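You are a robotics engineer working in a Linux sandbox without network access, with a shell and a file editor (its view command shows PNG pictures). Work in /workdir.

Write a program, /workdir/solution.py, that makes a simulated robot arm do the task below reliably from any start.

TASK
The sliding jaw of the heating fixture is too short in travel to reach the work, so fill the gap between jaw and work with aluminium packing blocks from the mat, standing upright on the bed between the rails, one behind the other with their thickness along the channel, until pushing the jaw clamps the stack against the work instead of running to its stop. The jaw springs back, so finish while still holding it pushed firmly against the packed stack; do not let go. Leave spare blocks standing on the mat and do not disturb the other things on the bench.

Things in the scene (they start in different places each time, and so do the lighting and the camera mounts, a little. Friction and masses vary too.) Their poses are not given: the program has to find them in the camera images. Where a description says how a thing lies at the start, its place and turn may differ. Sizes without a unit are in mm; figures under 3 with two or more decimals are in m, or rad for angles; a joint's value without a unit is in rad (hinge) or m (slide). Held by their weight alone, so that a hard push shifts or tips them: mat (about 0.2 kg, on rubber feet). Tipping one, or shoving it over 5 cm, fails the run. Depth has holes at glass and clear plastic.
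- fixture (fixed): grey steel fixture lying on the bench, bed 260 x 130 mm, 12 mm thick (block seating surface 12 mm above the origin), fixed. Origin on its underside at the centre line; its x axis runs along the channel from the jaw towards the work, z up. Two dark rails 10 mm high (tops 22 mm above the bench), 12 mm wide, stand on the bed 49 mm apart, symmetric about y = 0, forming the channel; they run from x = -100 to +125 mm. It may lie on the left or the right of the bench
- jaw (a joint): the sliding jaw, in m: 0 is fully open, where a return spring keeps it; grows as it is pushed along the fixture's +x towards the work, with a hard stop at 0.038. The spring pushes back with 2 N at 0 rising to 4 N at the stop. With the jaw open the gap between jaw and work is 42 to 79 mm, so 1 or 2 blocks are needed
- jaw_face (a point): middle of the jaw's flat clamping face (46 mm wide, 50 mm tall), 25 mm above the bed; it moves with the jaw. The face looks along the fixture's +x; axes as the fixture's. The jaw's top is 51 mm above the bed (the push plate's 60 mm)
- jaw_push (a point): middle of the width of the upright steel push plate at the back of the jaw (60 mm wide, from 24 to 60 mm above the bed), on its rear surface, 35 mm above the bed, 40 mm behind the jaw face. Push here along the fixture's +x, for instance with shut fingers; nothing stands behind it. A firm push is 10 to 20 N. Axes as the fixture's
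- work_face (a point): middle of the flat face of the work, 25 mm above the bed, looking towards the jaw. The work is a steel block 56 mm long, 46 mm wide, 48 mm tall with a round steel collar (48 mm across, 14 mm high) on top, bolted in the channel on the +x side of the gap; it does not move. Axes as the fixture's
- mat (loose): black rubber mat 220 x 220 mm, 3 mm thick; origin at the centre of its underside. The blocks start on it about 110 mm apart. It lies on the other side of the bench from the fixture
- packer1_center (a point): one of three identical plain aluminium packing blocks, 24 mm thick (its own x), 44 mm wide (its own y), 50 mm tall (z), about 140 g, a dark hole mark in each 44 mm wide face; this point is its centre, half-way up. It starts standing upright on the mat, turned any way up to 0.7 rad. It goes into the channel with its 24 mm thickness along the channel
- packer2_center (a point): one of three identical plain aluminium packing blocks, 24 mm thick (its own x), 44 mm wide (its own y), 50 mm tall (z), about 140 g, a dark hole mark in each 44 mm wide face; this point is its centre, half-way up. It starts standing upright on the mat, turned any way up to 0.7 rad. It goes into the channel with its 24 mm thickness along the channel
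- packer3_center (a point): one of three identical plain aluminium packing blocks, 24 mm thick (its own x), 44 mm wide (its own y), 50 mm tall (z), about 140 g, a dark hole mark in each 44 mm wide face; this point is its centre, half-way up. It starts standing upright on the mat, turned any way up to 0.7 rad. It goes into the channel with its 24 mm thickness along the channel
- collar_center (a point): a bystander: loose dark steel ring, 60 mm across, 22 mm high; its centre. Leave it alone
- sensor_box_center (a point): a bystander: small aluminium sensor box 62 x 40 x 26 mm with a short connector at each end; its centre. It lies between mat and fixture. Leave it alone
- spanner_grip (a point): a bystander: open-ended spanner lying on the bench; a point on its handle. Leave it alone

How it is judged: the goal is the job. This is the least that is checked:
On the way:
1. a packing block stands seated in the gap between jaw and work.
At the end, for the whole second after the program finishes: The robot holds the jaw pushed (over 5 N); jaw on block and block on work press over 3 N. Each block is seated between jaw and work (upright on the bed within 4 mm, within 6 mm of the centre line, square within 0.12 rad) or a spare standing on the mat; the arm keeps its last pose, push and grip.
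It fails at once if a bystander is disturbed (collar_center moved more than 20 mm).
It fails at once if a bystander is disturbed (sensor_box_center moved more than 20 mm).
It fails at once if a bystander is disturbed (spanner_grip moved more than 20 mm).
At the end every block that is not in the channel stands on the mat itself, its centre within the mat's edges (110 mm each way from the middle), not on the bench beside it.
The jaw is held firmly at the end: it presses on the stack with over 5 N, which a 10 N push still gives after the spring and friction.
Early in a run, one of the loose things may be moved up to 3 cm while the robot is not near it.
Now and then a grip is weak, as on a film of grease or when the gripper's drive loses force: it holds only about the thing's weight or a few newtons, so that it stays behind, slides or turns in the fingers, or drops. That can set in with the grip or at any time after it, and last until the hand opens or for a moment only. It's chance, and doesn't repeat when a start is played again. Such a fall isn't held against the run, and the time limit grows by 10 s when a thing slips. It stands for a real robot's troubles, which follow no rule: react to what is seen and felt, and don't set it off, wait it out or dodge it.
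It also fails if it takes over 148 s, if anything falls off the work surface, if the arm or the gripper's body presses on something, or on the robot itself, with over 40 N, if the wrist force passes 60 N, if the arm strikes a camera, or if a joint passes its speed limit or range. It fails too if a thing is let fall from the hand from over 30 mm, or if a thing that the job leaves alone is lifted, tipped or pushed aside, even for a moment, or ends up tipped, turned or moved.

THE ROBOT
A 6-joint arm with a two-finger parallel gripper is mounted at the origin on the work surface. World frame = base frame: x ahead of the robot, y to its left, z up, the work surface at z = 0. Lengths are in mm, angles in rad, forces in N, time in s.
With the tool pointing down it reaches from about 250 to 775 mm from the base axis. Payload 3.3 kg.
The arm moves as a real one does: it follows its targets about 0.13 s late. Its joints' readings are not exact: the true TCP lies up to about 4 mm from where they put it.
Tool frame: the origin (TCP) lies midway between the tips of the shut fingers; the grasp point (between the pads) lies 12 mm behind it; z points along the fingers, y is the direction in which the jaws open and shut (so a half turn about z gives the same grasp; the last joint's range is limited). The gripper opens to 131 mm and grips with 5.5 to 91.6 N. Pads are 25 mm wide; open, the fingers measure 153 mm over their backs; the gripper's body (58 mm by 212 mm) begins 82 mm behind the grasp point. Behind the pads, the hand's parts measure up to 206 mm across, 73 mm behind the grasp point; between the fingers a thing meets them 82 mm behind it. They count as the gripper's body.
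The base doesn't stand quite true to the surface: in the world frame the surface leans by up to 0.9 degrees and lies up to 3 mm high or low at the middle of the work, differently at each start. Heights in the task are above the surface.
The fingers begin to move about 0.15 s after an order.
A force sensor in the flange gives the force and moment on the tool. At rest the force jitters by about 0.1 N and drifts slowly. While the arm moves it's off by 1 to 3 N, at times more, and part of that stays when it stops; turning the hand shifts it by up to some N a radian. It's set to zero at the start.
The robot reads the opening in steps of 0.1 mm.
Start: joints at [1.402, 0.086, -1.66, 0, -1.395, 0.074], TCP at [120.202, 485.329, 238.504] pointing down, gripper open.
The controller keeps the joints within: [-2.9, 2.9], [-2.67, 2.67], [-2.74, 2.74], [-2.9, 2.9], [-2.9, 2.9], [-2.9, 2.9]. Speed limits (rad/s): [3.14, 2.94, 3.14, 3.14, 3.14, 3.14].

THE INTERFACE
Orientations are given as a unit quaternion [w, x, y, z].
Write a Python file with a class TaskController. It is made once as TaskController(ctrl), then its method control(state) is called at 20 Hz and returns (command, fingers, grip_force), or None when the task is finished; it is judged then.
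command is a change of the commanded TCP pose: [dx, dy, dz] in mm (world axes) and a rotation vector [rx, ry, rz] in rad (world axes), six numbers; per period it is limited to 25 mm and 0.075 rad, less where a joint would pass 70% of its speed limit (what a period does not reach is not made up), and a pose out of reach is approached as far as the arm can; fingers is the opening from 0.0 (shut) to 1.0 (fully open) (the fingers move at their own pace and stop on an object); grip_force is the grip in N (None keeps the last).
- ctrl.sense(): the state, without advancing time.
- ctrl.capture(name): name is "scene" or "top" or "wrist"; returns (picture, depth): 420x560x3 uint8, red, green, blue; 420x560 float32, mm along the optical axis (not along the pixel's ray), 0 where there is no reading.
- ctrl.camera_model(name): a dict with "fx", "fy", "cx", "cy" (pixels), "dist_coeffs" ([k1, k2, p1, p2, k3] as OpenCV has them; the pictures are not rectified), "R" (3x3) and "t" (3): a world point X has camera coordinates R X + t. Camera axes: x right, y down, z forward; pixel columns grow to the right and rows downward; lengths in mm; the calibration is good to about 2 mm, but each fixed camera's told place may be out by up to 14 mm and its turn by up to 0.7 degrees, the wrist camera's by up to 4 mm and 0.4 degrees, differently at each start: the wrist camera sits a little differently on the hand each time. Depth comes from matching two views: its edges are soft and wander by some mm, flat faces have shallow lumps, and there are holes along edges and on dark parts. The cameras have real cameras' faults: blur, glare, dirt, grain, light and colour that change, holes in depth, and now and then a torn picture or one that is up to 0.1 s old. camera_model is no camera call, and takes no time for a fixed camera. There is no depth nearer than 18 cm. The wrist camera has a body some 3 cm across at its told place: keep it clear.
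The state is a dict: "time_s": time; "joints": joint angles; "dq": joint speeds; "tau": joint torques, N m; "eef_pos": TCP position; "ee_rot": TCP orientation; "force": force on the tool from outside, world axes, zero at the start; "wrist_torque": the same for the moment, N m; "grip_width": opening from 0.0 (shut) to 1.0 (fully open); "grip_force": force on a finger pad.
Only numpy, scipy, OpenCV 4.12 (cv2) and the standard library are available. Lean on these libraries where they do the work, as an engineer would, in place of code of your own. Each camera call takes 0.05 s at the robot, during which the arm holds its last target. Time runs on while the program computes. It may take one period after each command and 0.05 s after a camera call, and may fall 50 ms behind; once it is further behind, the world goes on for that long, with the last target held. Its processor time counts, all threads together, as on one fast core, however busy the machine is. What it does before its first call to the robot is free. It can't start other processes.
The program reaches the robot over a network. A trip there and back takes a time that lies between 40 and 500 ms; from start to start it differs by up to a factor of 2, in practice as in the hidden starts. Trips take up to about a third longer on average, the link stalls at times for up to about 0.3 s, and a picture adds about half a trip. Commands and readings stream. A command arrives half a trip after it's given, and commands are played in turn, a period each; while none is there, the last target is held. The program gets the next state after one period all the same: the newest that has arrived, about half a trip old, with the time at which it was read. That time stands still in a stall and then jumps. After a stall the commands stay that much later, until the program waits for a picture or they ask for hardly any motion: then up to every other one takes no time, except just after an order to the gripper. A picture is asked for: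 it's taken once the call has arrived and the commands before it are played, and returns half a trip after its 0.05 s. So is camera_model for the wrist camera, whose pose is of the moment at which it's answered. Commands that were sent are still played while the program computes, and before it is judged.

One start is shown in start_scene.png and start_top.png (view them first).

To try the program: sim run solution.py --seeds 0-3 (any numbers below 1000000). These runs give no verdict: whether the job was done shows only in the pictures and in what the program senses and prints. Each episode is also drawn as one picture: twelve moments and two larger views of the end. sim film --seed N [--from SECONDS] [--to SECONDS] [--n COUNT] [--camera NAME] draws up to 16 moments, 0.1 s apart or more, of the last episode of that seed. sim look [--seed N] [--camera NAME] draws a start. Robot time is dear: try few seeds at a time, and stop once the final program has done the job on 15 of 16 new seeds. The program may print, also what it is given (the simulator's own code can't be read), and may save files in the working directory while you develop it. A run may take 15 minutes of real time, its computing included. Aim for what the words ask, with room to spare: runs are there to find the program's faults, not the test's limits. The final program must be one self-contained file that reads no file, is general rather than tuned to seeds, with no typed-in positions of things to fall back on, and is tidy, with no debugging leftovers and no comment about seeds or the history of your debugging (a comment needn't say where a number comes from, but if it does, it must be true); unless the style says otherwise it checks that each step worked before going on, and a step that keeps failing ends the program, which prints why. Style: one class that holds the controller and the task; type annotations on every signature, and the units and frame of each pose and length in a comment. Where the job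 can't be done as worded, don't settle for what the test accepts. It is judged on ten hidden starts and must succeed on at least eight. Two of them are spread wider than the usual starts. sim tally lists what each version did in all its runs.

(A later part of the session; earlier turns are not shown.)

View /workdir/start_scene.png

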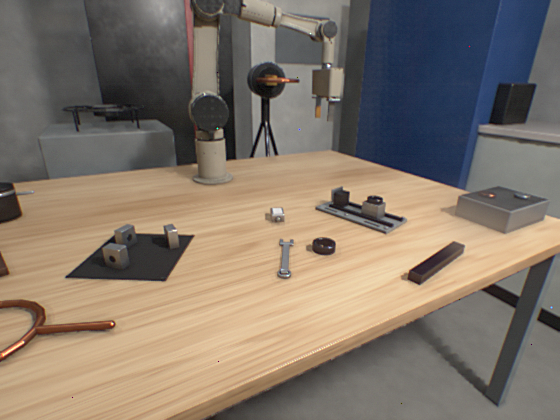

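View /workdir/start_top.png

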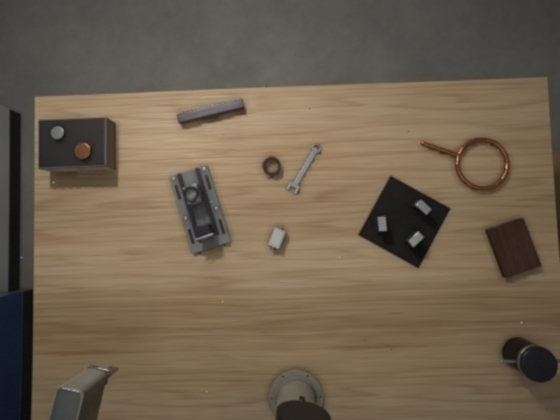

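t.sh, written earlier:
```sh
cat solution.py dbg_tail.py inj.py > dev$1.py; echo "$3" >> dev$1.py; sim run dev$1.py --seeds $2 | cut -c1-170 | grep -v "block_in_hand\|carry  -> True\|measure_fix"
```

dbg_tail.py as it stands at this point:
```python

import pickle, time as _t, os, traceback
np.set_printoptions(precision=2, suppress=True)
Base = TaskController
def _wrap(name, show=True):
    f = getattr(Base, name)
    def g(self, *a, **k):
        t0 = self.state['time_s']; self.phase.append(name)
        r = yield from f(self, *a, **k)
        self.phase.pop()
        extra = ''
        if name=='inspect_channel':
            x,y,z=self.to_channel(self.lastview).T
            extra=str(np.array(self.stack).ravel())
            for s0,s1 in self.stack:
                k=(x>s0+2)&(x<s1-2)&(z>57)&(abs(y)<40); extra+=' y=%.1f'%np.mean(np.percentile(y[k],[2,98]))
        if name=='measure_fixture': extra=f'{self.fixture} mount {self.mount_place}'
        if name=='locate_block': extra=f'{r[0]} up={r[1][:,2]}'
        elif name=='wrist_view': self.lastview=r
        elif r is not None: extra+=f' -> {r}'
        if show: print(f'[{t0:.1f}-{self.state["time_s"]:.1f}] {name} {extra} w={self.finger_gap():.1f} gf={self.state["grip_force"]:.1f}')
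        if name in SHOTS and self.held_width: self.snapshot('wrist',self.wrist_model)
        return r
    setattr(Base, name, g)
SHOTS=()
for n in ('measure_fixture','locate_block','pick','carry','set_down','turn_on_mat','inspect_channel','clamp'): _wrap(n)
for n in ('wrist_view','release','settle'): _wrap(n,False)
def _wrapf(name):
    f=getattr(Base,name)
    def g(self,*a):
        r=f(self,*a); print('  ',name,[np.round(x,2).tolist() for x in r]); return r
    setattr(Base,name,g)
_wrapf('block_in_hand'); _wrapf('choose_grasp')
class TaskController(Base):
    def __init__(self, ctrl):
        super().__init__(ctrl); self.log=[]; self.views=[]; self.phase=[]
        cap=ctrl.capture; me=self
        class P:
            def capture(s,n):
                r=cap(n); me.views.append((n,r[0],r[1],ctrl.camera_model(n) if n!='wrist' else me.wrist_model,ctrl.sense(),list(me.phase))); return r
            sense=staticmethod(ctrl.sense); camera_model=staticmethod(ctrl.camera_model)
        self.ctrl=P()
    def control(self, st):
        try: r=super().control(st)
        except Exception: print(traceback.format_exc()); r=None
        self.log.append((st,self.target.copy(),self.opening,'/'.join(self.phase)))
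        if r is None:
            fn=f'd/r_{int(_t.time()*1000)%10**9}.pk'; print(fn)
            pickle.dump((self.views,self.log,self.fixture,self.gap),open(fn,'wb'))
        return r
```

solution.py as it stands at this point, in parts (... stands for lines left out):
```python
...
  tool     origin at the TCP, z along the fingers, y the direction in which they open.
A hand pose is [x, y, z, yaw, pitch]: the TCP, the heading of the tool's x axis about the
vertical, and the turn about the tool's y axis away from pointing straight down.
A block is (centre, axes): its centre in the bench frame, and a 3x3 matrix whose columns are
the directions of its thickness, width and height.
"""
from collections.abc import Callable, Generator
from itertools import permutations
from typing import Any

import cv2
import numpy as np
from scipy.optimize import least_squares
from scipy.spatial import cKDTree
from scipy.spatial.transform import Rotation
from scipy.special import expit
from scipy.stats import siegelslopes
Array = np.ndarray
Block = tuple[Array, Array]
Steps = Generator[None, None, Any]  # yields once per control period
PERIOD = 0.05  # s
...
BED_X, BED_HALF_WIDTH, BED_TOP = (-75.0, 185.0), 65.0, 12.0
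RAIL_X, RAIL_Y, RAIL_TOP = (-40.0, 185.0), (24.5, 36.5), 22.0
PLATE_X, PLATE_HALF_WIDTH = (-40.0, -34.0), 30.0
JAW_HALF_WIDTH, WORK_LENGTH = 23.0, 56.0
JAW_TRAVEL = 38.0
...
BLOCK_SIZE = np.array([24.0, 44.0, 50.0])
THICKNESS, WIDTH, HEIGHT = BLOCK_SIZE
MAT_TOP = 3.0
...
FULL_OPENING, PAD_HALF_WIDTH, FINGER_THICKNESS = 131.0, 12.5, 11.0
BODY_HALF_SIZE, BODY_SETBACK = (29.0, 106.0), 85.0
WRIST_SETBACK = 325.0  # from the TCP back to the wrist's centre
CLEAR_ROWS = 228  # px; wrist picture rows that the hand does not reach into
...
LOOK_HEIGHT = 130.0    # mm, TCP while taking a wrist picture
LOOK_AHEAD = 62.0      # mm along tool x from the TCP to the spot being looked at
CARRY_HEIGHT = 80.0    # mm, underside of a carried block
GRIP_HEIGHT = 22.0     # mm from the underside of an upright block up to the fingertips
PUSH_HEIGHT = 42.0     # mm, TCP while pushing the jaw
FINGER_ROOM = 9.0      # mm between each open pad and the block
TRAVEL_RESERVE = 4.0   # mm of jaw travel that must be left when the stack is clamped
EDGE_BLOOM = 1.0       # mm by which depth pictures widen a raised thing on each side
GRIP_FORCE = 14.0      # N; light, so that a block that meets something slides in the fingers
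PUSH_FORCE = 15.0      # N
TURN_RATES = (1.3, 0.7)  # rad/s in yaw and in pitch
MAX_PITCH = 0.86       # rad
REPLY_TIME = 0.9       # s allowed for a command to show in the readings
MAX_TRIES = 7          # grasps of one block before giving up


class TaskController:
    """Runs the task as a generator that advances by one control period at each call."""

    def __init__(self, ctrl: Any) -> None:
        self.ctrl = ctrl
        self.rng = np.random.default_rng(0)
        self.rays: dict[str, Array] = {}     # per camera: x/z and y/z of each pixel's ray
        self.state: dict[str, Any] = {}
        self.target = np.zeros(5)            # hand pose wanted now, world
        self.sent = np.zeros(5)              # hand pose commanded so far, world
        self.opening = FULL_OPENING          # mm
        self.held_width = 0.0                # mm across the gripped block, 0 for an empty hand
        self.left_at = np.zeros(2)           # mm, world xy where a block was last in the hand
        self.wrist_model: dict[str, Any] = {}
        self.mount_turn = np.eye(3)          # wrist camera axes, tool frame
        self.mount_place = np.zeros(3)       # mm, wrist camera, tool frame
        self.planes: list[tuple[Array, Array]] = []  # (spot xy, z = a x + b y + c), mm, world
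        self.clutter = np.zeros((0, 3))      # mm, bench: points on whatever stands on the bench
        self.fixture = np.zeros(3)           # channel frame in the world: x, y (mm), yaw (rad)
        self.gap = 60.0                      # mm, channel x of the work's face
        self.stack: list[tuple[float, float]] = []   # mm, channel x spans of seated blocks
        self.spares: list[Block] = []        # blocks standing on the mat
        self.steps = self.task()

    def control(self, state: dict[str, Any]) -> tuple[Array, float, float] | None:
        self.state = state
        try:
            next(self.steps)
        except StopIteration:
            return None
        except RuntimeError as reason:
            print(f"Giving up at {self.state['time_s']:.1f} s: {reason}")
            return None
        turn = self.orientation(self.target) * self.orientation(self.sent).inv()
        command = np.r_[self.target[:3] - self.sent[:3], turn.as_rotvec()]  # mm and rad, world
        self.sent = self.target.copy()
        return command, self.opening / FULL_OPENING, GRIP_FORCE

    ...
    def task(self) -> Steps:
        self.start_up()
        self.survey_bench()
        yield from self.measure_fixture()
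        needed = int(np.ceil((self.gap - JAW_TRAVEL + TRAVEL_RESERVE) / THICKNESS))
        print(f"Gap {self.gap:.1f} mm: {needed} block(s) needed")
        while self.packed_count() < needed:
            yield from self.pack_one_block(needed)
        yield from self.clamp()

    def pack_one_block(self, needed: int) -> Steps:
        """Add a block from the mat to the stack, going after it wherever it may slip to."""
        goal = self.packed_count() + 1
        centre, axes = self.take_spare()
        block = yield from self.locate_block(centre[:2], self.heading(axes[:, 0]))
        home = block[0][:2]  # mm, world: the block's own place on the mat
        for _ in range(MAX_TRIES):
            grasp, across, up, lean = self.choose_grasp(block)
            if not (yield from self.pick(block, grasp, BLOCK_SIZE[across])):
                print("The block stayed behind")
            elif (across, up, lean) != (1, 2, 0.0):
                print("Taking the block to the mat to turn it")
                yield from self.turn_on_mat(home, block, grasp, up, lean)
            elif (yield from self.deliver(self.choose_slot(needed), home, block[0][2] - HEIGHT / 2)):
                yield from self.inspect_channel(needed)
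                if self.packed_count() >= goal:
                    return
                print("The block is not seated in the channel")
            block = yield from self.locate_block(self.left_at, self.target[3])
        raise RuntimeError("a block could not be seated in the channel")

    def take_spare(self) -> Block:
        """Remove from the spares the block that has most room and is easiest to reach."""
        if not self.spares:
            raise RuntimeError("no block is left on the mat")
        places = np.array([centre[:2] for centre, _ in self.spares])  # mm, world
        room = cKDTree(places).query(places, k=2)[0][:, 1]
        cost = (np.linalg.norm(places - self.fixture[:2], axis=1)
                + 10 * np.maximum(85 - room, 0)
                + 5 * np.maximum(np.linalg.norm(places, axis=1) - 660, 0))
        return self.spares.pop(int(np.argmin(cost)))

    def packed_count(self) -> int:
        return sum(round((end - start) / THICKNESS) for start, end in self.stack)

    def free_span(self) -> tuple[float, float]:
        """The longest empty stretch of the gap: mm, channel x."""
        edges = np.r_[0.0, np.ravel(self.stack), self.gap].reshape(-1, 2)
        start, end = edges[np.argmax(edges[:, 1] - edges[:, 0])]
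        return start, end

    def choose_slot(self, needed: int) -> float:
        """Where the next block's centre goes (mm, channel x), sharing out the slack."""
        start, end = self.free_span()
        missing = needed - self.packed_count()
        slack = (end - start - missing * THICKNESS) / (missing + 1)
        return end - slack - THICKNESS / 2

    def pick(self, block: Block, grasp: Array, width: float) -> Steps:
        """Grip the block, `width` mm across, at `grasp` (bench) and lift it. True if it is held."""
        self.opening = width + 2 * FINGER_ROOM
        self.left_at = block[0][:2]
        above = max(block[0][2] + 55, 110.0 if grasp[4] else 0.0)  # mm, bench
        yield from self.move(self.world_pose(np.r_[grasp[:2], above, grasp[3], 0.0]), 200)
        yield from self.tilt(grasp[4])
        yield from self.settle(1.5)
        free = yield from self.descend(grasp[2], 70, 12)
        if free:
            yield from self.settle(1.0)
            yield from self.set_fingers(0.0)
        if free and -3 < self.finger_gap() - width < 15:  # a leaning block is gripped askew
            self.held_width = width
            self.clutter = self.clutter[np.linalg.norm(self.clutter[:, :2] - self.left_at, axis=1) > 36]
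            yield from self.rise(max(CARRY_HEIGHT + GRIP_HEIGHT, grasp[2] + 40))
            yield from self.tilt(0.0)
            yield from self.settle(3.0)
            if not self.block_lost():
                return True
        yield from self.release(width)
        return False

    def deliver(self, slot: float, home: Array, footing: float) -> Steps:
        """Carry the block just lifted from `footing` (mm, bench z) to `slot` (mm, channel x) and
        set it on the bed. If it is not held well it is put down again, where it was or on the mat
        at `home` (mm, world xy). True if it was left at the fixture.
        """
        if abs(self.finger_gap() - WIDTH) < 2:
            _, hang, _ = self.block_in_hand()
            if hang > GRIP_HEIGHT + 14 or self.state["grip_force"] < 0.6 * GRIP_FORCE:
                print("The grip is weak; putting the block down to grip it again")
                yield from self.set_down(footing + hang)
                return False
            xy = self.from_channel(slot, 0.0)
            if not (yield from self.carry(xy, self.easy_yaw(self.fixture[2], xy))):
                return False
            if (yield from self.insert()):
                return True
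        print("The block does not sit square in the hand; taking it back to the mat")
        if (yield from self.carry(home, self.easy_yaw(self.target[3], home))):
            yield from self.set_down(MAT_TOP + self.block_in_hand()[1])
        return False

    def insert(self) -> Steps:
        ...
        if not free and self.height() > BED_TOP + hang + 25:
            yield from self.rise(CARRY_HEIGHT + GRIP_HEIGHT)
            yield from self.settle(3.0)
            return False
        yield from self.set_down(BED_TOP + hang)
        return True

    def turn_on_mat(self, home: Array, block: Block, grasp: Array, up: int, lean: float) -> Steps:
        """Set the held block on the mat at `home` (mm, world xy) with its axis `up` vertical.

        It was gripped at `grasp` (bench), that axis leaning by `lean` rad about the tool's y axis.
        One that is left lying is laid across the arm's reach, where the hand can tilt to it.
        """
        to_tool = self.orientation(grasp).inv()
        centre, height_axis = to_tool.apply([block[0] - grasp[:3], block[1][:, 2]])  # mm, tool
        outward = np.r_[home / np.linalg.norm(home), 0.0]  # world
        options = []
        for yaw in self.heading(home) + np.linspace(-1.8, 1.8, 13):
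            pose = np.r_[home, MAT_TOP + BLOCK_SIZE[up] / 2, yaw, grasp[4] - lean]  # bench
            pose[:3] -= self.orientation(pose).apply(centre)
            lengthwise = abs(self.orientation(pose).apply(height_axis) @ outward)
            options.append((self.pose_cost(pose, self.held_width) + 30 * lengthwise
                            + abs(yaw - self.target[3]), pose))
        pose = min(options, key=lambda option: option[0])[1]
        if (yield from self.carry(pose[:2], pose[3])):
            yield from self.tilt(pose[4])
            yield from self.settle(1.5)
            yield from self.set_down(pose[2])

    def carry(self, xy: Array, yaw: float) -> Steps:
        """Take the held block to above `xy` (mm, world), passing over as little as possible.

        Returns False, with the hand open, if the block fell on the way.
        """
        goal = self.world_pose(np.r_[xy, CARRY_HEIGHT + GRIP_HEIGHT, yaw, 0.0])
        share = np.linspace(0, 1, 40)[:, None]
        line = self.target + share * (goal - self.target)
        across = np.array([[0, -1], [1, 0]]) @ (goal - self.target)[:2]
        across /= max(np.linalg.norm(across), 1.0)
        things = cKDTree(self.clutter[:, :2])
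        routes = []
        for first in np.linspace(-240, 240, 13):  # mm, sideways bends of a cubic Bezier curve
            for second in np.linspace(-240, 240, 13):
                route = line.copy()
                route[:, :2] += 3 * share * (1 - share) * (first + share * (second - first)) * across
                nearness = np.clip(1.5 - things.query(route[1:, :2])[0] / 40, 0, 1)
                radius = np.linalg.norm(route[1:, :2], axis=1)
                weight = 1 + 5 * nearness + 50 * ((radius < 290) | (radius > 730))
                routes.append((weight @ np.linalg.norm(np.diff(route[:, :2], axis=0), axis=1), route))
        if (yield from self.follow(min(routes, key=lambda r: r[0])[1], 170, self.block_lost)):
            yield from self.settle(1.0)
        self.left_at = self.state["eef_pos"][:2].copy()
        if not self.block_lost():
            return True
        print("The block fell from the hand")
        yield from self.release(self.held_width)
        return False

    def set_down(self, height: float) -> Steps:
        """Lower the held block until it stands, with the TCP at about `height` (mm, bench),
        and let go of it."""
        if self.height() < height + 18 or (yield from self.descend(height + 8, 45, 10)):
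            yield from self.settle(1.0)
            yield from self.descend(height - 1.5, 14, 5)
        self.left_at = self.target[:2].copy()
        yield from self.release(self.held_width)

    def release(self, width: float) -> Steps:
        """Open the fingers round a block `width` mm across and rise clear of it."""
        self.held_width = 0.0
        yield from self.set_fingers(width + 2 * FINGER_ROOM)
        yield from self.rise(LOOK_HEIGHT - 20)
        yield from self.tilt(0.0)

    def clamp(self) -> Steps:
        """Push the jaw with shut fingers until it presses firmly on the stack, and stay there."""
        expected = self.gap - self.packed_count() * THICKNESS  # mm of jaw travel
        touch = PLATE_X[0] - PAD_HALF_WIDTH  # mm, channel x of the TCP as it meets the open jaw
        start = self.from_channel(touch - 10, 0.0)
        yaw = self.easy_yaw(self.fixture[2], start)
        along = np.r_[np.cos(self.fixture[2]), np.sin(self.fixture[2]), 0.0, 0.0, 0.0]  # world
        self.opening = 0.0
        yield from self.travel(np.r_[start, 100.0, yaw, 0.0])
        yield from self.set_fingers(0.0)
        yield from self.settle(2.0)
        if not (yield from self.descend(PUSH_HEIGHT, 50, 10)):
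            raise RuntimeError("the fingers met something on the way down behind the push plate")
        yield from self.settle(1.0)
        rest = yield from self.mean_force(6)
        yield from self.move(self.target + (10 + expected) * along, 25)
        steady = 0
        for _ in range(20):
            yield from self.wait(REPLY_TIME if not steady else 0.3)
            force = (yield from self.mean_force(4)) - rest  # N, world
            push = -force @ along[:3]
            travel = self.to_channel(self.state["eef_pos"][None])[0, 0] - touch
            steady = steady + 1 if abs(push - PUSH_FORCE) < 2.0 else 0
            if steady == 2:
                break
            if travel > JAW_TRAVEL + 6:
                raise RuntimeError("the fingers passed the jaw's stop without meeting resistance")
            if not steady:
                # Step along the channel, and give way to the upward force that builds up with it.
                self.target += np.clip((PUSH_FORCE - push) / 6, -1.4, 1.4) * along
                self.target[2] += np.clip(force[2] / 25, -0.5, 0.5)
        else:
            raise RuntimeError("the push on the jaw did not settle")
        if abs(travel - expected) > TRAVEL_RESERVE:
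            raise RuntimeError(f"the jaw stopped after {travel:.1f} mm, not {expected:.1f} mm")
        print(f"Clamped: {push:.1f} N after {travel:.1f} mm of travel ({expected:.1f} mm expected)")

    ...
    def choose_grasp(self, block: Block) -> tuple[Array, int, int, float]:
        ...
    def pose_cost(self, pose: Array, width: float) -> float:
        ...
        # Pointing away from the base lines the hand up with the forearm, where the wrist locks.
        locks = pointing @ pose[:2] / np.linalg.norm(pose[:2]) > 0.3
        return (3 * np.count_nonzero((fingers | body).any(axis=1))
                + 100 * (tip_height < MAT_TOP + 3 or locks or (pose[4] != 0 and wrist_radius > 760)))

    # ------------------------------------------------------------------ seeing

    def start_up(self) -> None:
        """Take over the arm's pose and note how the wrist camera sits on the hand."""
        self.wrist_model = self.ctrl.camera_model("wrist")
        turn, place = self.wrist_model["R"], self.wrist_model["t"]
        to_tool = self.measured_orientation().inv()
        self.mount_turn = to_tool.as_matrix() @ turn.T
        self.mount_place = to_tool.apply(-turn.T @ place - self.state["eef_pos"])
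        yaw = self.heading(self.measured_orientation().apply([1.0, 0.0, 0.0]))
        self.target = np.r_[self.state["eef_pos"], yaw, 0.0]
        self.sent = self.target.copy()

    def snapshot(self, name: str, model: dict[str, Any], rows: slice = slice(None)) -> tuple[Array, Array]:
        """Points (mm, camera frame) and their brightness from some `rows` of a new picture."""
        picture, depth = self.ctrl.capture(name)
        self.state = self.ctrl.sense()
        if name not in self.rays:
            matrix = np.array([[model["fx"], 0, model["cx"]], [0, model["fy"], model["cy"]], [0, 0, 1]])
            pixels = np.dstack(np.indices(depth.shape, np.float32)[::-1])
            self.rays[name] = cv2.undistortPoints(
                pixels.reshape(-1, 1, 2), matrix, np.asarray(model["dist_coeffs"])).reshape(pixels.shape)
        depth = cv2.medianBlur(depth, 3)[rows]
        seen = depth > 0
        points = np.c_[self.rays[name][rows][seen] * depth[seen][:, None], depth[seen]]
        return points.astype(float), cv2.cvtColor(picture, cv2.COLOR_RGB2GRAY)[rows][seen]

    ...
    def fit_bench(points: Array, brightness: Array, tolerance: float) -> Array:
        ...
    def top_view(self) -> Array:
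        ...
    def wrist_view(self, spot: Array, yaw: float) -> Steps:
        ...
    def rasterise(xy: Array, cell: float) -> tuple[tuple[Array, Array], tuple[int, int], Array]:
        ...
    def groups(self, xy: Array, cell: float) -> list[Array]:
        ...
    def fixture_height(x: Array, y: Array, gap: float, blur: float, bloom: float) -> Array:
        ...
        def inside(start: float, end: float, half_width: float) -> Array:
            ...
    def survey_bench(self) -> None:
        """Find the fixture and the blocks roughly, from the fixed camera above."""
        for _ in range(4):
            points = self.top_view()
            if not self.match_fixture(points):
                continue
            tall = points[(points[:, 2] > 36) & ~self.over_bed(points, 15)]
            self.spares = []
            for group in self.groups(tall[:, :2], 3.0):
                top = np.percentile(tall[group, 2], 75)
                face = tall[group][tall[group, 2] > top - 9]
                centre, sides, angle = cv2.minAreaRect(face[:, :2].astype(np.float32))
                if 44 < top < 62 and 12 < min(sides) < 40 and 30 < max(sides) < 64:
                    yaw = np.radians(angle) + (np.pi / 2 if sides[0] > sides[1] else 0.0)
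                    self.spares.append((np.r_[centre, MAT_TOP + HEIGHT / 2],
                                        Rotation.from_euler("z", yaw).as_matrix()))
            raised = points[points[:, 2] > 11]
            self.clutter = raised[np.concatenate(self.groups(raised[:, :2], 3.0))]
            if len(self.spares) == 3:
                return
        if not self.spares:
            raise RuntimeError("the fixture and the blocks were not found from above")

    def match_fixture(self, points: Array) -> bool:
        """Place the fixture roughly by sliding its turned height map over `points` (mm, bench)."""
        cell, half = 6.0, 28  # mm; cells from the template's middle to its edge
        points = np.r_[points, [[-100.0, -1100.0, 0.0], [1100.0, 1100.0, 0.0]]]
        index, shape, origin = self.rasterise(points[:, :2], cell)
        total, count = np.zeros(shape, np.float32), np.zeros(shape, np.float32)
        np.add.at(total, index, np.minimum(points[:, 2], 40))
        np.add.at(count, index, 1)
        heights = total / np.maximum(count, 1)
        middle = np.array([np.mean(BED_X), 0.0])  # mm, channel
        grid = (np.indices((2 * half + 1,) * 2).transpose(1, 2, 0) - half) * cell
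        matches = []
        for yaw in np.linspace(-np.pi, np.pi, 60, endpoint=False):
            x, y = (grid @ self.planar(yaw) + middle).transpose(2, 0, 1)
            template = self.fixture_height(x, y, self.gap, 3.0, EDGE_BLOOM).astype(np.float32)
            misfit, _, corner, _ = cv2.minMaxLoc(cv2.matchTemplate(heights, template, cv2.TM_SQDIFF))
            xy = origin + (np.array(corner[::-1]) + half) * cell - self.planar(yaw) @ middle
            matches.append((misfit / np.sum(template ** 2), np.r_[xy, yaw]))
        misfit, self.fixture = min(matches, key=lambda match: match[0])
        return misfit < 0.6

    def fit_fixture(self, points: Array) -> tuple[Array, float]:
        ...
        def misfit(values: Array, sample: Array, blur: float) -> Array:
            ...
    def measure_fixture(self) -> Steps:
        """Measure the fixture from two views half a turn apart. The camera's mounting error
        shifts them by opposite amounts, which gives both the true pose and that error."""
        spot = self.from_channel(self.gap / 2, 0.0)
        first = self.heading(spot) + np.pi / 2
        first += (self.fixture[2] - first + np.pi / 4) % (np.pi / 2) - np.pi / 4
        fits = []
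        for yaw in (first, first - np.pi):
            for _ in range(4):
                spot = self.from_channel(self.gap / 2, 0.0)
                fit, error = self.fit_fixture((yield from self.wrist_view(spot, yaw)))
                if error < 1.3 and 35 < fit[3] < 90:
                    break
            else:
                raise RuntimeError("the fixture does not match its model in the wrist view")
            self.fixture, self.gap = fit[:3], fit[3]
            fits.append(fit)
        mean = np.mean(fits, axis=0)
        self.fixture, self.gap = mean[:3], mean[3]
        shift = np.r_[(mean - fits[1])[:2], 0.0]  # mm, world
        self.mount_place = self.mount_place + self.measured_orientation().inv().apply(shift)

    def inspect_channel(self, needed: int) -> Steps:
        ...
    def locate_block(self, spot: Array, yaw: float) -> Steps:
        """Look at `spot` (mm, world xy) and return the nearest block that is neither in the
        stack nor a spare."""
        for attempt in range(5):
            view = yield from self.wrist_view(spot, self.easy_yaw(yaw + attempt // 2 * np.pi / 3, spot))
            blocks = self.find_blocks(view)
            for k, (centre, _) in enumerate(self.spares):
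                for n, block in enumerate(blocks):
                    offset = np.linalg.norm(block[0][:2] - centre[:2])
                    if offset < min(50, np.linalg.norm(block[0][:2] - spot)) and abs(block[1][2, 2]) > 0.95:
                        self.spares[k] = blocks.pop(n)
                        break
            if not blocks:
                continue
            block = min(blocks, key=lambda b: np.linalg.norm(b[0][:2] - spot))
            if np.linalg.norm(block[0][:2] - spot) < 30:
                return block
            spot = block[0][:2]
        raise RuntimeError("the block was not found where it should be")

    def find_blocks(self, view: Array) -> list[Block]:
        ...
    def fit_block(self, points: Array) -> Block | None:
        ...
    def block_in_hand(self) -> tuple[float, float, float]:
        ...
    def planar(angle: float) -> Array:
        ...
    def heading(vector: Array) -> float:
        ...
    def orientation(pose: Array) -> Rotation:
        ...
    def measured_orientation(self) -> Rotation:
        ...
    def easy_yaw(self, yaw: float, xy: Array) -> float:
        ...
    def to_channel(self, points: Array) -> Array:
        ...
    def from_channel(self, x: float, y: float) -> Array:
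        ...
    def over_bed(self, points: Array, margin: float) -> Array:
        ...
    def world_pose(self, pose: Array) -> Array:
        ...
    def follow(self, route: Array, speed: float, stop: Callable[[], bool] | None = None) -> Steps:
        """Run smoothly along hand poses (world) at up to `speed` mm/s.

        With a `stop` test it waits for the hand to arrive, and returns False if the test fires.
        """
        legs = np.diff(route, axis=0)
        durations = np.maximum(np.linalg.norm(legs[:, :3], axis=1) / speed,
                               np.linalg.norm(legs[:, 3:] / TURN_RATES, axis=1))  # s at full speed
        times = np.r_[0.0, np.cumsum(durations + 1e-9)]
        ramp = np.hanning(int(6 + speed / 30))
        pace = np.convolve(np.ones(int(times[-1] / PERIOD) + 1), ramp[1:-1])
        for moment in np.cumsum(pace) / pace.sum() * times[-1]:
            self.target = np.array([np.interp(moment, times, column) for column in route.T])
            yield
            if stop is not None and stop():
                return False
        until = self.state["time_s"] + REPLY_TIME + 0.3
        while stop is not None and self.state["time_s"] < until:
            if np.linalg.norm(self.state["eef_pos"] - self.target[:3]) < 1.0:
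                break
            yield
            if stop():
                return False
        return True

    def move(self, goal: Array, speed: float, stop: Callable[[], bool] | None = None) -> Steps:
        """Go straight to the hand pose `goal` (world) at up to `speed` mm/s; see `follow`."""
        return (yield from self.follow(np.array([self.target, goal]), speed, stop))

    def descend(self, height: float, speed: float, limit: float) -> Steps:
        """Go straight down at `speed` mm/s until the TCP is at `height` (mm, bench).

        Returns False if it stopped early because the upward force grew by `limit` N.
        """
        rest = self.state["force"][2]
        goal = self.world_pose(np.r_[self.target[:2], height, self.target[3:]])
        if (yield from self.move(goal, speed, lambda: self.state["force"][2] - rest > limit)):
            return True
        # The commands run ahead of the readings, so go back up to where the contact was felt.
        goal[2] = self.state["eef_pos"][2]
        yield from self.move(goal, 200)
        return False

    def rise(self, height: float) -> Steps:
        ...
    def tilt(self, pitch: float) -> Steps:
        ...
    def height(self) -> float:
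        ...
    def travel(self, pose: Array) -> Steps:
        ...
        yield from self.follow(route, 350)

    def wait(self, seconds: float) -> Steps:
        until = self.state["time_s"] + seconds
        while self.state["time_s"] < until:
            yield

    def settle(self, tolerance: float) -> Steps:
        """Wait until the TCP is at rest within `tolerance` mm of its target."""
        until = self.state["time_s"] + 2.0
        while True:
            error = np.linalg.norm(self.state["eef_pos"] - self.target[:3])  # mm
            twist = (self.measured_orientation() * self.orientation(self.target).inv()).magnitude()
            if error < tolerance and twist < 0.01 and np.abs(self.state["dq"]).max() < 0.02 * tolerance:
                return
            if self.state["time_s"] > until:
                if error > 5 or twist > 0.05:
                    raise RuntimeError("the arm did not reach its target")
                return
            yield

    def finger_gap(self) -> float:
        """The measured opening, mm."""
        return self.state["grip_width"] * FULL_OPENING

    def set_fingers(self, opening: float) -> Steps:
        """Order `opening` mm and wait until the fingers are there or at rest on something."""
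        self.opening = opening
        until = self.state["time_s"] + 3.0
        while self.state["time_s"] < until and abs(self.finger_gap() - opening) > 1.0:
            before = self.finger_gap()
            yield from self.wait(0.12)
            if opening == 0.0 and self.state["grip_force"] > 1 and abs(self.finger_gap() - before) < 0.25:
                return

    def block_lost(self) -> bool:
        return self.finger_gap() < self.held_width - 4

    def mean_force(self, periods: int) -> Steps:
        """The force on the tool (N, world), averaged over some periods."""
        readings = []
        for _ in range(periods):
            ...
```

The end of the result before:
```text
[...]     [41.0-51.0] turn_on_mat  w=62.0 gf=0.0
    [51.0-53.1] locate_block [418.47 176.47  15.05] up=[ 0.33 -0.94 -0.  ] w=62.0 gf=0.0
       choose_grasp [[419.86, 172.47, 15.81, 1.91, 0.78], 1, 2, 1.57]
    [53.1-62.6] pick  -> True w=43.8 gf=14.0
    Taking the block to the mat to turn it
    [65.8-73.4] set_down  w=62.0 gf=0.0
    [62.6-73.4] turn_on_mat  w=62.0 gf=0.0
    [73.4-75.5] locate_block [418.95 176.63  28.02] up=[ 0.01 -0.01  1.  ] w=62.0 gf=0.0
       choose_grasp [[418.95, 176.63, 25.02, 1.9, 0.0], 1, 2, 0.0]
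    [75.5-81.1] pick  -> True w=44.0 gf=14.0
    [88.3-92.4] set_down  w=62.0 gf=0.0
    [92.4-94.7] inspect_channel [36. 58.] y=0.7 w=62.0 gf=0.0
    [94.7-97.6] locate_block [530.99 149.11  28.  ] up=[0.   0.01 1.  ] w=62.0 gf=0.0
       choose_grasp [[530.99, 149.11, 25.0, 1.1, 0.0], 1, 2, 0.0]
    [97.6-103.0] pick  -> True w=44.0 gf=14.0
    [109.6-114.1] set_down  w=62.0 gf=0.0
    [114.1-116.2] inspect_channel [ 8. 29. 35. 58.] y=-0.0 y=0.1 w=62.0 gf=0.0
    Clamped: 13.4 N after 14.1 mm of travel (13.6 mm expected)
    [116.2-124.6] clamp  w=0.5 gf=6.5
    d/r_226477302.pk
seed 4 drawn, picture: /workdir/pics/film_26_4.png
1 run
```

```bash
cd /workdir; python3 - <<'E'
s=open('solution.py').read()
def rep(a,b,n=1):
    global s
    assert s.count(a)==n,(a,s.count(a)); s=s.replace(a,b)
def between(a,b,new):
    global s
    i=s.index(a); j=s.index(b,i); s=s[:i]+new+s[j:]
between("    def pack_one_block","    def packed_count",'''    def pack_one_block(self, needed: int) -> Steps:
        """Add a block from the mat to the stack, going after it wherever it may slip to."""
        goal = self.packed_count() + 1
        block = yield from self.take_spare()
        if self.home is None:
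            self.home = block[0][:2]
        for _ in range(MAX_TRIES):
            grasp, across, up, lean = self.choose_grasp(block)
            if not (yield from self.pick(block, grasp, BLOCK_SIZE[across])):
                print("The block stayed behind")
            elif (across, up, lean) == (1, 2, 0.0):
                yield from self.deliver(self.choose_slot(needed), block[0][2] - HEIGHT / 2)
            else:
                print("Taking the block to the mat to turn it")
                yield from self.turn_on_mat(block, grasp, up, lean)
            if np.linalg.norm(self.left_at - self.from_channel(self.gap / 2, 0.0)) < 60:
                yield from self.inspect_channel(needed)
                if self.packed_count() >= goal:
                    print(f"Block {goal} is seated")
                    return
                print("The block is not seated in the channel")
            block = yield from self.locate_block(self.left_at, self.target[3])
            if block is None:
                raise RuntimeError("the block was not found where it left the hand")
        raise RuntimeError("a block could not be seated in the channel")

    def take_spare(self) -> Steps:
        """Take off the list of spares a block that has room round it and is easy to reach.

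        Returns it as seen from close by.
        """
        for remaining in (2, 1, 0):
            if not self.spares:
                break
            places = np.array([centre[:2] for centre, _ in self.spares])  # mm, world
            room = cKDTree(places).query(places, k=2)[0][:, 1]  # mm to the nearest other spare
            cost = (np.linalg.norm(places - self.fixture[:2], axis=1)
                    + 20 * np.maximum(85 - room, 0)
                    + 5 * np.maximum(np.linalg.norm(places, axis=1) - 660, 0))
            centre, axes = self.spares.pop(int(np.argmin(cost)))
            block = yield from self.locate_block(centre[:2], self.heading(axes[:, 0]))
            if block is None:
                continue
            crowded = any(np.linalg.norm(other - block[0]) < 70 for other, _ in self.spares)
            if not (crowded and remaining and len(self.spares) > 1):
                return block
            self.spares.append(block)
        raise RuntimeError("no block to take was found on the mat")

''')
rep("        self.left_at = np.zeros(2) ","        self.home: Array | None = None       # mm, world xy of a vacated place on the mat\n        self.left_at = np.zeros(2) ")
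between("    def deliver(","    def turn_on_mat",'''    def deliver(self, slot: float, footing: float) -> Steps:
        """Carry the block just lifted from `footing` (mm, bench z) to `slot` (mm, channel x) and
        set it on the bed. If it is not held well it is put down again, where it was or on the mat."""
        if abs(self.finger_gap() - WIDTH) < 2:
            _, hang, _ = self.block_in_hand()
            if hang > GRIP_HEIGHT + 14 or self.state["grip_force"] < 0.6 * GRIP_FORCE:
                print("The grip is weak; putting the block down to grip it again")
                yield from self.lower(footing + hang, footing + HEIGHT)
                yield from self.release()
                return
            xy = self.from_channel(slot, 0.0)
            if not (yield from self.carry(xy, self.easy_yaw(self.fixture[2], xy))):
                return
            if (yield from self.insert()):
                return
        print("The block does not sit square in the hand; taking it back to the mat")
        if (yield from self.carry(self.home, self.easy_yaw(self.target[3], self.home))):
            _, hang, _ = self.block_in_hand()
            yield from self.lower(MAT_TOP + hang, MAT_TOP + HEIGHT)
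            yield from self.release()

    def insert(self) -> Steps:
        """Lower the block held above the gap onto the bed and let go of it.

        Returns False, still holding it above the gap, if it has shifted or does not go in.
        """
        offset, hang, lean = self.block_in_hand()
        if not self.block_lost():
            if abs(offset) > 3 or abs(lean) > 0.08:
                return False
            self.target[:2] -= self.planar(self.target[3]) @ [offset, 0.0]
            yield from self.lower(BED_TOP + hang, BED_TOP + HEIGHT)
        if self.height() > RAIL_TOP + hang + 5 and not self.block_lost():
            yield from self.rise(CARRY_HEIGHT + GRIP_HEIGHT)
            yield from self.settle(3.0)
            return False
        yield from self.release()
        return True

''')
rep('''    def turn_on_mat(self, home: Array, block: Block, grasp: Array, up: int, lean: float) -> Steps:
        """Set the held block on the mat at `home` (mm, world xy) with its axis `up` vertical.''','''    def turn_on_mat(self, block: Block, grasp: Array, up: int, lean: float) -> Steps:
        """Set the held block on the mat with its axis `up` vertical.''')
rep("np.r_[home / np.linalg.norm(home), 0.0]","np.r_[self.home / np.linalg.norm(self.home), 0.0]")
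rep("self.heading(home) +","self.heading(self.home) +")
rep("np.r_[home, MAT_TOP","np.r_[self.home, MAT_TOP")
rep("            yield from self.set_down(pose[2])\n","""            corner = PAD_HALF_WIDTH * abs(np.sin(pose[4]))  # mm from the pads' lowest corner up to the TCP
            yield from self.lower(pose[2], MAT_TOP + BLOCK_SIZE[up] + corner)
            yield from self.release()
""")
rep("""        yield from self.release(self.held_width)
        return False
""","""        yield from self.release()
        return False
""")
between("    def set_down(","    def clamp(",'''    def lower(self, height: float, top: float) -> Steps:
        """Lower the held block until it stands, with the TCP at about `height` (mm, bench).

        Should it fall first, the fingers would shut and land on it with the TCP at `top`
        (mm, bench), so that stretch is passed with the commands only just ahead of the hand.
        """
        free = self.height() < top + 7 or (yield from self.descend(top + 6, 45, 10))
        if free:
            yield from self.settle(1.0)
            free = yield from self.creep(max(top - 5, height), 6)
        if free:
            yield from self.descend(height - 1.0, 20, 6)
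        self.left_at = self.target[:2].copy()

    def release(self) -> Steps:
        """Open the fingers round the block and rise clear of it."""
        if self.block_lost():
            yield from self.rise(LOOK_HEIGHT - 20)
        width, self.held_width = self.held_width, 0.0
        yield from self.set_fingers(width + 2 * FINGER_ROOM)
        yield from self.rise(LOOK_HEIGHT - 20)
        yield from self.tilt(0.0)

''')
rep("""        if free and -3 < self.finger_gap() - width < 15:  # a leaning block is gripped askew
            self.held_width = width
""","""        self.held_width = width
        if free and -3 < self.finger_gap() - width < 15:  # a leaning block is gripped askew
""")
rep("        yield from self.release(width)\n","        yield from self.release()\n")
between("    def descend(","    def rise(",'''    def obstructed(self, limit: float) -> Callable[[], bool]:
        """A test that fires once the upward force has grown by `limit` N or the block is lost."""
        rest = self.state["force"][2]
        return lambda: self.state["force"][2] - rest > limit or self.block_lost()

    def descend(self, height: float, speed: float, limit: float) -> Steps:
        """Go straight down at `speed` mm/s until the TCP is at `height` (mm, bench).

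        Returns False if it stopped early, obstructed with `limit` N.
        """
        goal = self.world_pose(np.r_[self.target[:2], height, self.target[3:]])
        if (yield from self.move(goal, speed, self.obstructed(limit))):
            return True
        # The commands run ahead of the readings, so go back up to where the hand was last seen.
        goal[2] = self.state["eef_pos"][2]
        yield from self.move(goal, 200)
        return False

    def creep(self, height: float, limit: float) -> Steps:
        """Like `descend`, but never commanding more than MAX_LEAD below the last reading."""
        goal = self.target[2] + height - self.height()  # mm, world z
        stop = self.obstructed(limit)
        until = self.state["time_s"] + 6.0
        while self.state["eef_pos"][2] > goal + 2.0:
            if stop() or self.state["time_s"] > until:
                self.target[2] = self.state["eef_pos"][2]
                return False
            self.target[2] = max(goal, self.state["eef_pos"][2] - MAX_LEAD, self.target[2] - 0.6)
            yield
        return True

''')
rep("REPLY_TIME =","MAX_LEAD = 4.0         # mm; the arm presses with about 10 N for each mm that it is held back\nREPLY_TIME =")
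# speeds
between("        legs = np.diff(route, axis=0)","        times =",'''        legs = np.diff(route, axis=0)
        swing = np.diff(np.arctan2(route[:, 1], route[:, 0]))  # rad about the base
        durations = np.max([np.linalg.norm(legs[:, :3], axis=1) / speed, np.abs(swing) / SWING_RATE,
                            np.abs(legs[:, 3]) / YAW_RATE, np.abs(legs[:, 3] - swing) / YAW_RATE,
                            np.abs(legs[:, 4]) / PITCH_RATE], axis=0)  # s at full speed
''')
rep("TURN_RATES = (1.3, 0.7)  # rad/s in yaw and in pitch","SWING_RATE, YAW_RATE, PITCH_RATE = 0.9, 1.4, 0.7  # rad/s")
between("    def settle(","    def finger_gap",'''    def settle(self, tolerance: float) -> Steps:
        """Wait until the TCP is at rest within `tolerance` mm of its target.

        Whatever the arm's controller has cut off the commands is commanded again.
        """
        for _ in range(4):
            until = self.state["time_s"] + 2.0
            while True:
                error = np.linalg.norm(self.state["eef_pos"] - self.target[:3])  # mm
                twist = (self.measured_orientation() * self.orientation(self.target).inv()).magnitude()
                if error < tolerance and twist < 0.01 and np.abs(self.state["dq"]).max() < 0.02 * tolerance:
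                    return
                if self.state["time_s"] > until:
                    break
                yield
            if error < tolerance + 1 and twist < 0.02:
                return
            goal = self.target
            self.take_over_pose()
            self.target[3] = goal[3] + (self.target[3] - goal[3] + np.pi) % (2 * np.pi) - np.pi
            yield from self.move(goal, 50)
        raise RuntimeError("the arm does not reach its target")

    def take_over_pose(self) -> None:
        """Count the measured pose as the one commanded so far."""
        yaw, pitch, _ = self.measured_orientation().as_euler("ZYX")
        self.target = np.r_[self.state["eef_pos"], yaw, pitch]
        self.sent = self.target.copy()

''')
between("    def start_up(","        self.wrist_model = self.ctrl",'''    def learn_mount(self) -> None:
        """Note how the wrist camera sits on the hand, while the arm is still at rest."""
''')
between("        yaw = self.heading(self.measured_orientation()","    def snapshot","\n")
rep("        self.start_up()\n","        self.take_over_pose()\n        self.learn_mount()\n")
# survey
rep("""        for _ in range(4):
            points = self.top_view()
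""","""        points = np.zeros((0, 3))  # mm, bench; further pictures fill the holes in the first
        for _ in range(3):
            points = np.r_[points, self.top_view()]
""")
rep("""        for yaw in np.linspace(-np.pi, np.pi, 60, endpoint=False):""","""        for yaw, gap in product(np.linspace(-np.pi, np.pi, 48, endpoint=False), (51.0, 70.0)):""")
rep("self.fixture_height(x, y, self.gap, 3.0, EDGE_BLOOM)","self.fixture_height(x, y, gap, 3.0, EDGE_BLOOM)")
rep("np.r_[xy, yaw]))\n        misfit, self.fixture =","np.r_[xy, yaw], gap))\n        misfit, self.fixture, self.gap =")
rep("import permutations","import permutations, product")
rep("self.gap = 60.0 ","self.gap = 0.0  ")
between("        fits = []\n        for yaw in (first","        mean = np.mean(fits",'''        fits = []  # [x, y, yaw, gap] from each view
        for yaw in (first, first - np.pi):
            best, least = None, 1.5  # mm of misfit
            for _ in range(3):
                spot = self.from_channel(self.gap / 2, 0.0)
                fit, misfit = self.fit_fixture((yield from self.wrist_view(spot, yaw)))
                if misfit < least and 35 < fit[3] < 90:
                    best, least = fit, misfit
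                    self.fixture, self.gap = fit[:3], fit[3]
                if least < 0.9:
                    break
            if best is None:
                raise RuntimeError("the fixture does not match its model in the wrist view")
            fits.append(best)
''')
rep("""        stack nor a spare.\"\"\"
        for attempt in range(5):""","""        stack nor a spare, or None.\"\"\"
        for attempt in range(5):""")
rep("""        raise RuntimeError("the block was not found where it should be")""","        return None")
open('solution.py','w').write(s)
d=open('dbg_tail.py').read()
d=d.replace("'set_down',","'lower',").replace("extra=f'{r[0]} up={r[1][:,2]}'","extra=f'{r[0]} up={r[1][:,2]}' if r else 'None'").replace("    def control(self, st):","""    def take_over_pose(self):
        if self.log: print('REBASE',self.state['eef_pos']-self.target[:3],self.phase)
        super().take_over_pose()
    def fit_fixture(self,p):
        r=super().fit_fixture(p); print('   fit',r[0],round(r[1],2)); return r
    def control(self, st):""")
open('dbg_tail.py','w').write(d)
E
cat > inj.py <<'E'

# fault injection: the fingers lose the block when the TCP passes height H on the way into the gap
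_ctl=Base.control
def control(self,st):
    r=_ctl(self,st)
    if r and self.held_width and 'lower' in self.phase and self.height()<H and getattr(self,'k',0)<5:
        self.k=getattr(self,'k',0)+1; return r[0],50/131,r[2]
    return r
Base.control=control
E
sed -i 's/measure_fix/XXX/' t.sh
sh t.sh a 13 "H=75" >oa & sh t.sh b 14 "H=95" > ob; wait; cat oa ob
```

```text
seed 13: ran (69.58 s, 0.54 s of it while the program computed)
  peaks (forces smoothed over 0.04 s; joint_speed as a share of its limit): {'wrist_N': 30.32, 'joint_speed': 0.44}
  printed:
       fit [384.77 272.98  -0.17  78.18] 0.65
       fit [379.77 273.77  -0.17  78.71] 0.65
    [1.2-10.1] measure_fixture [382.27 273.38  -0.17] mount [  71.53   -4.5  -183.51] w=131.0 gf=0.0
    Gap 78.4 mm: 2 block(s) needed
    [10.1-14.4] locate_block [ 414.68 -218.9    28.32] up=[ 0. -0.  1.] w=131.0 gf=0.0
       choose_grasp [[414.68, -218.9, 25.32, -0.53, 0.0], 1, 2, 0.0]
    [14.4-20.5] pick  -> True w=43.8 gf=14.0
    [26.9-28.7] lower  w=33.8 gf=0.0
    [30.7-33.0] inspect_channel [47. 70.] y=0.7 w=62.0 gf=0.0
    Block 1 is seated
    [33.0-36.7] locate_block [ 499.37 -146.32   28.31] up=[-0.   -0.01  1.  ] w=62.0 gf=0.0
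       choose_grasp [[499.37, -146.32, 25.31, -0.62, 0.0], 1, 2, 0.0]
    [36.7-42.7] pick  -> True w=44.0 gf=14.0
    [48.3-54.8] lower  w=44.0 gf=14.0
    [56.8-59.2] inspect_channel [14. 36. 48. 70.] y=0.6 y=0.5 w=62.0 gf=0.0
    Block 2 is seated
    Clamped: 13.9 N after 30.5 mm of travel (30.4 mm expected)
    [59.2-67.8] clamp  w=0.5 gf=6.7
    d/r_226669435.pk
seed 13 drawn, picture: /workdir/pics/film_28_13.png
1 run
seed 14: ran (60.79 s, 0.36 s of it while the program computed)
  peaks (forces smoothed over 0.04 s; joint_speed as a share of its limit): {'wrist_N': 14.57, 'joint_speed': 0.44}
  printed:
       fit [550.29 201.65   0.25  62.98] 0.61
       fit [548.27 205.59   0.25  63.49] 0.64
    [0.7-9.0] measure_fixture [549.28 203.62   0.25] mount [  73.63   -2.46 -183.54] w=131.0 gf=0.0
    Gap 63.2 mm: 2 block(s) needed
    [9.0-12.4] locate_block [ 659.4  -230.2    28.31] up=[-0.   -0.01  1.  ] w=131.0 gf=0.0
       choose_grasp [[659.4, -230.2, 25.31, -1.21, 0.0], 1, 2, 0.0]
    [12.4-17.9] pick  -> True w=44.2 gf=14.0
    [22.7-24.5] lower  w=0.5 gf=0.0
    [26.1-28.0] inspect_channel [32. 55.] y=1.0 w=62.0 gf=0.0
    Block 1 is seated
    [28.0-31.2] locate_block [ 522.62 -204.73   28.24] up=[ 0.   -0.01  1.  ] w=62.0 gf=0.0
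       choose_grasp [[522.62, -204.73, 25.24, -1.13, 0.0], 1, 2, 0.0]
    [31.2-36.7] pick  -> True w=43.8 gf=14.0
    [41.3-46.9] lower  w=43.8 gf=14.0
    [48.7-50.6] inspect_channel [ 5. 26. 31. 55.] y=0.5 y=0.9 w=62.0 gf=0.0
    Block 2 is seated
    Clamped: 13.6 N after 15.0 mm of travel (15.2 mm expected)
    [50.6-59.1] clamp  w=0.5 gf=6.6
    d/r_226663668.pk
seed 14 drawn, picture: /workdir/pics/film_27_14.png
1 run
```

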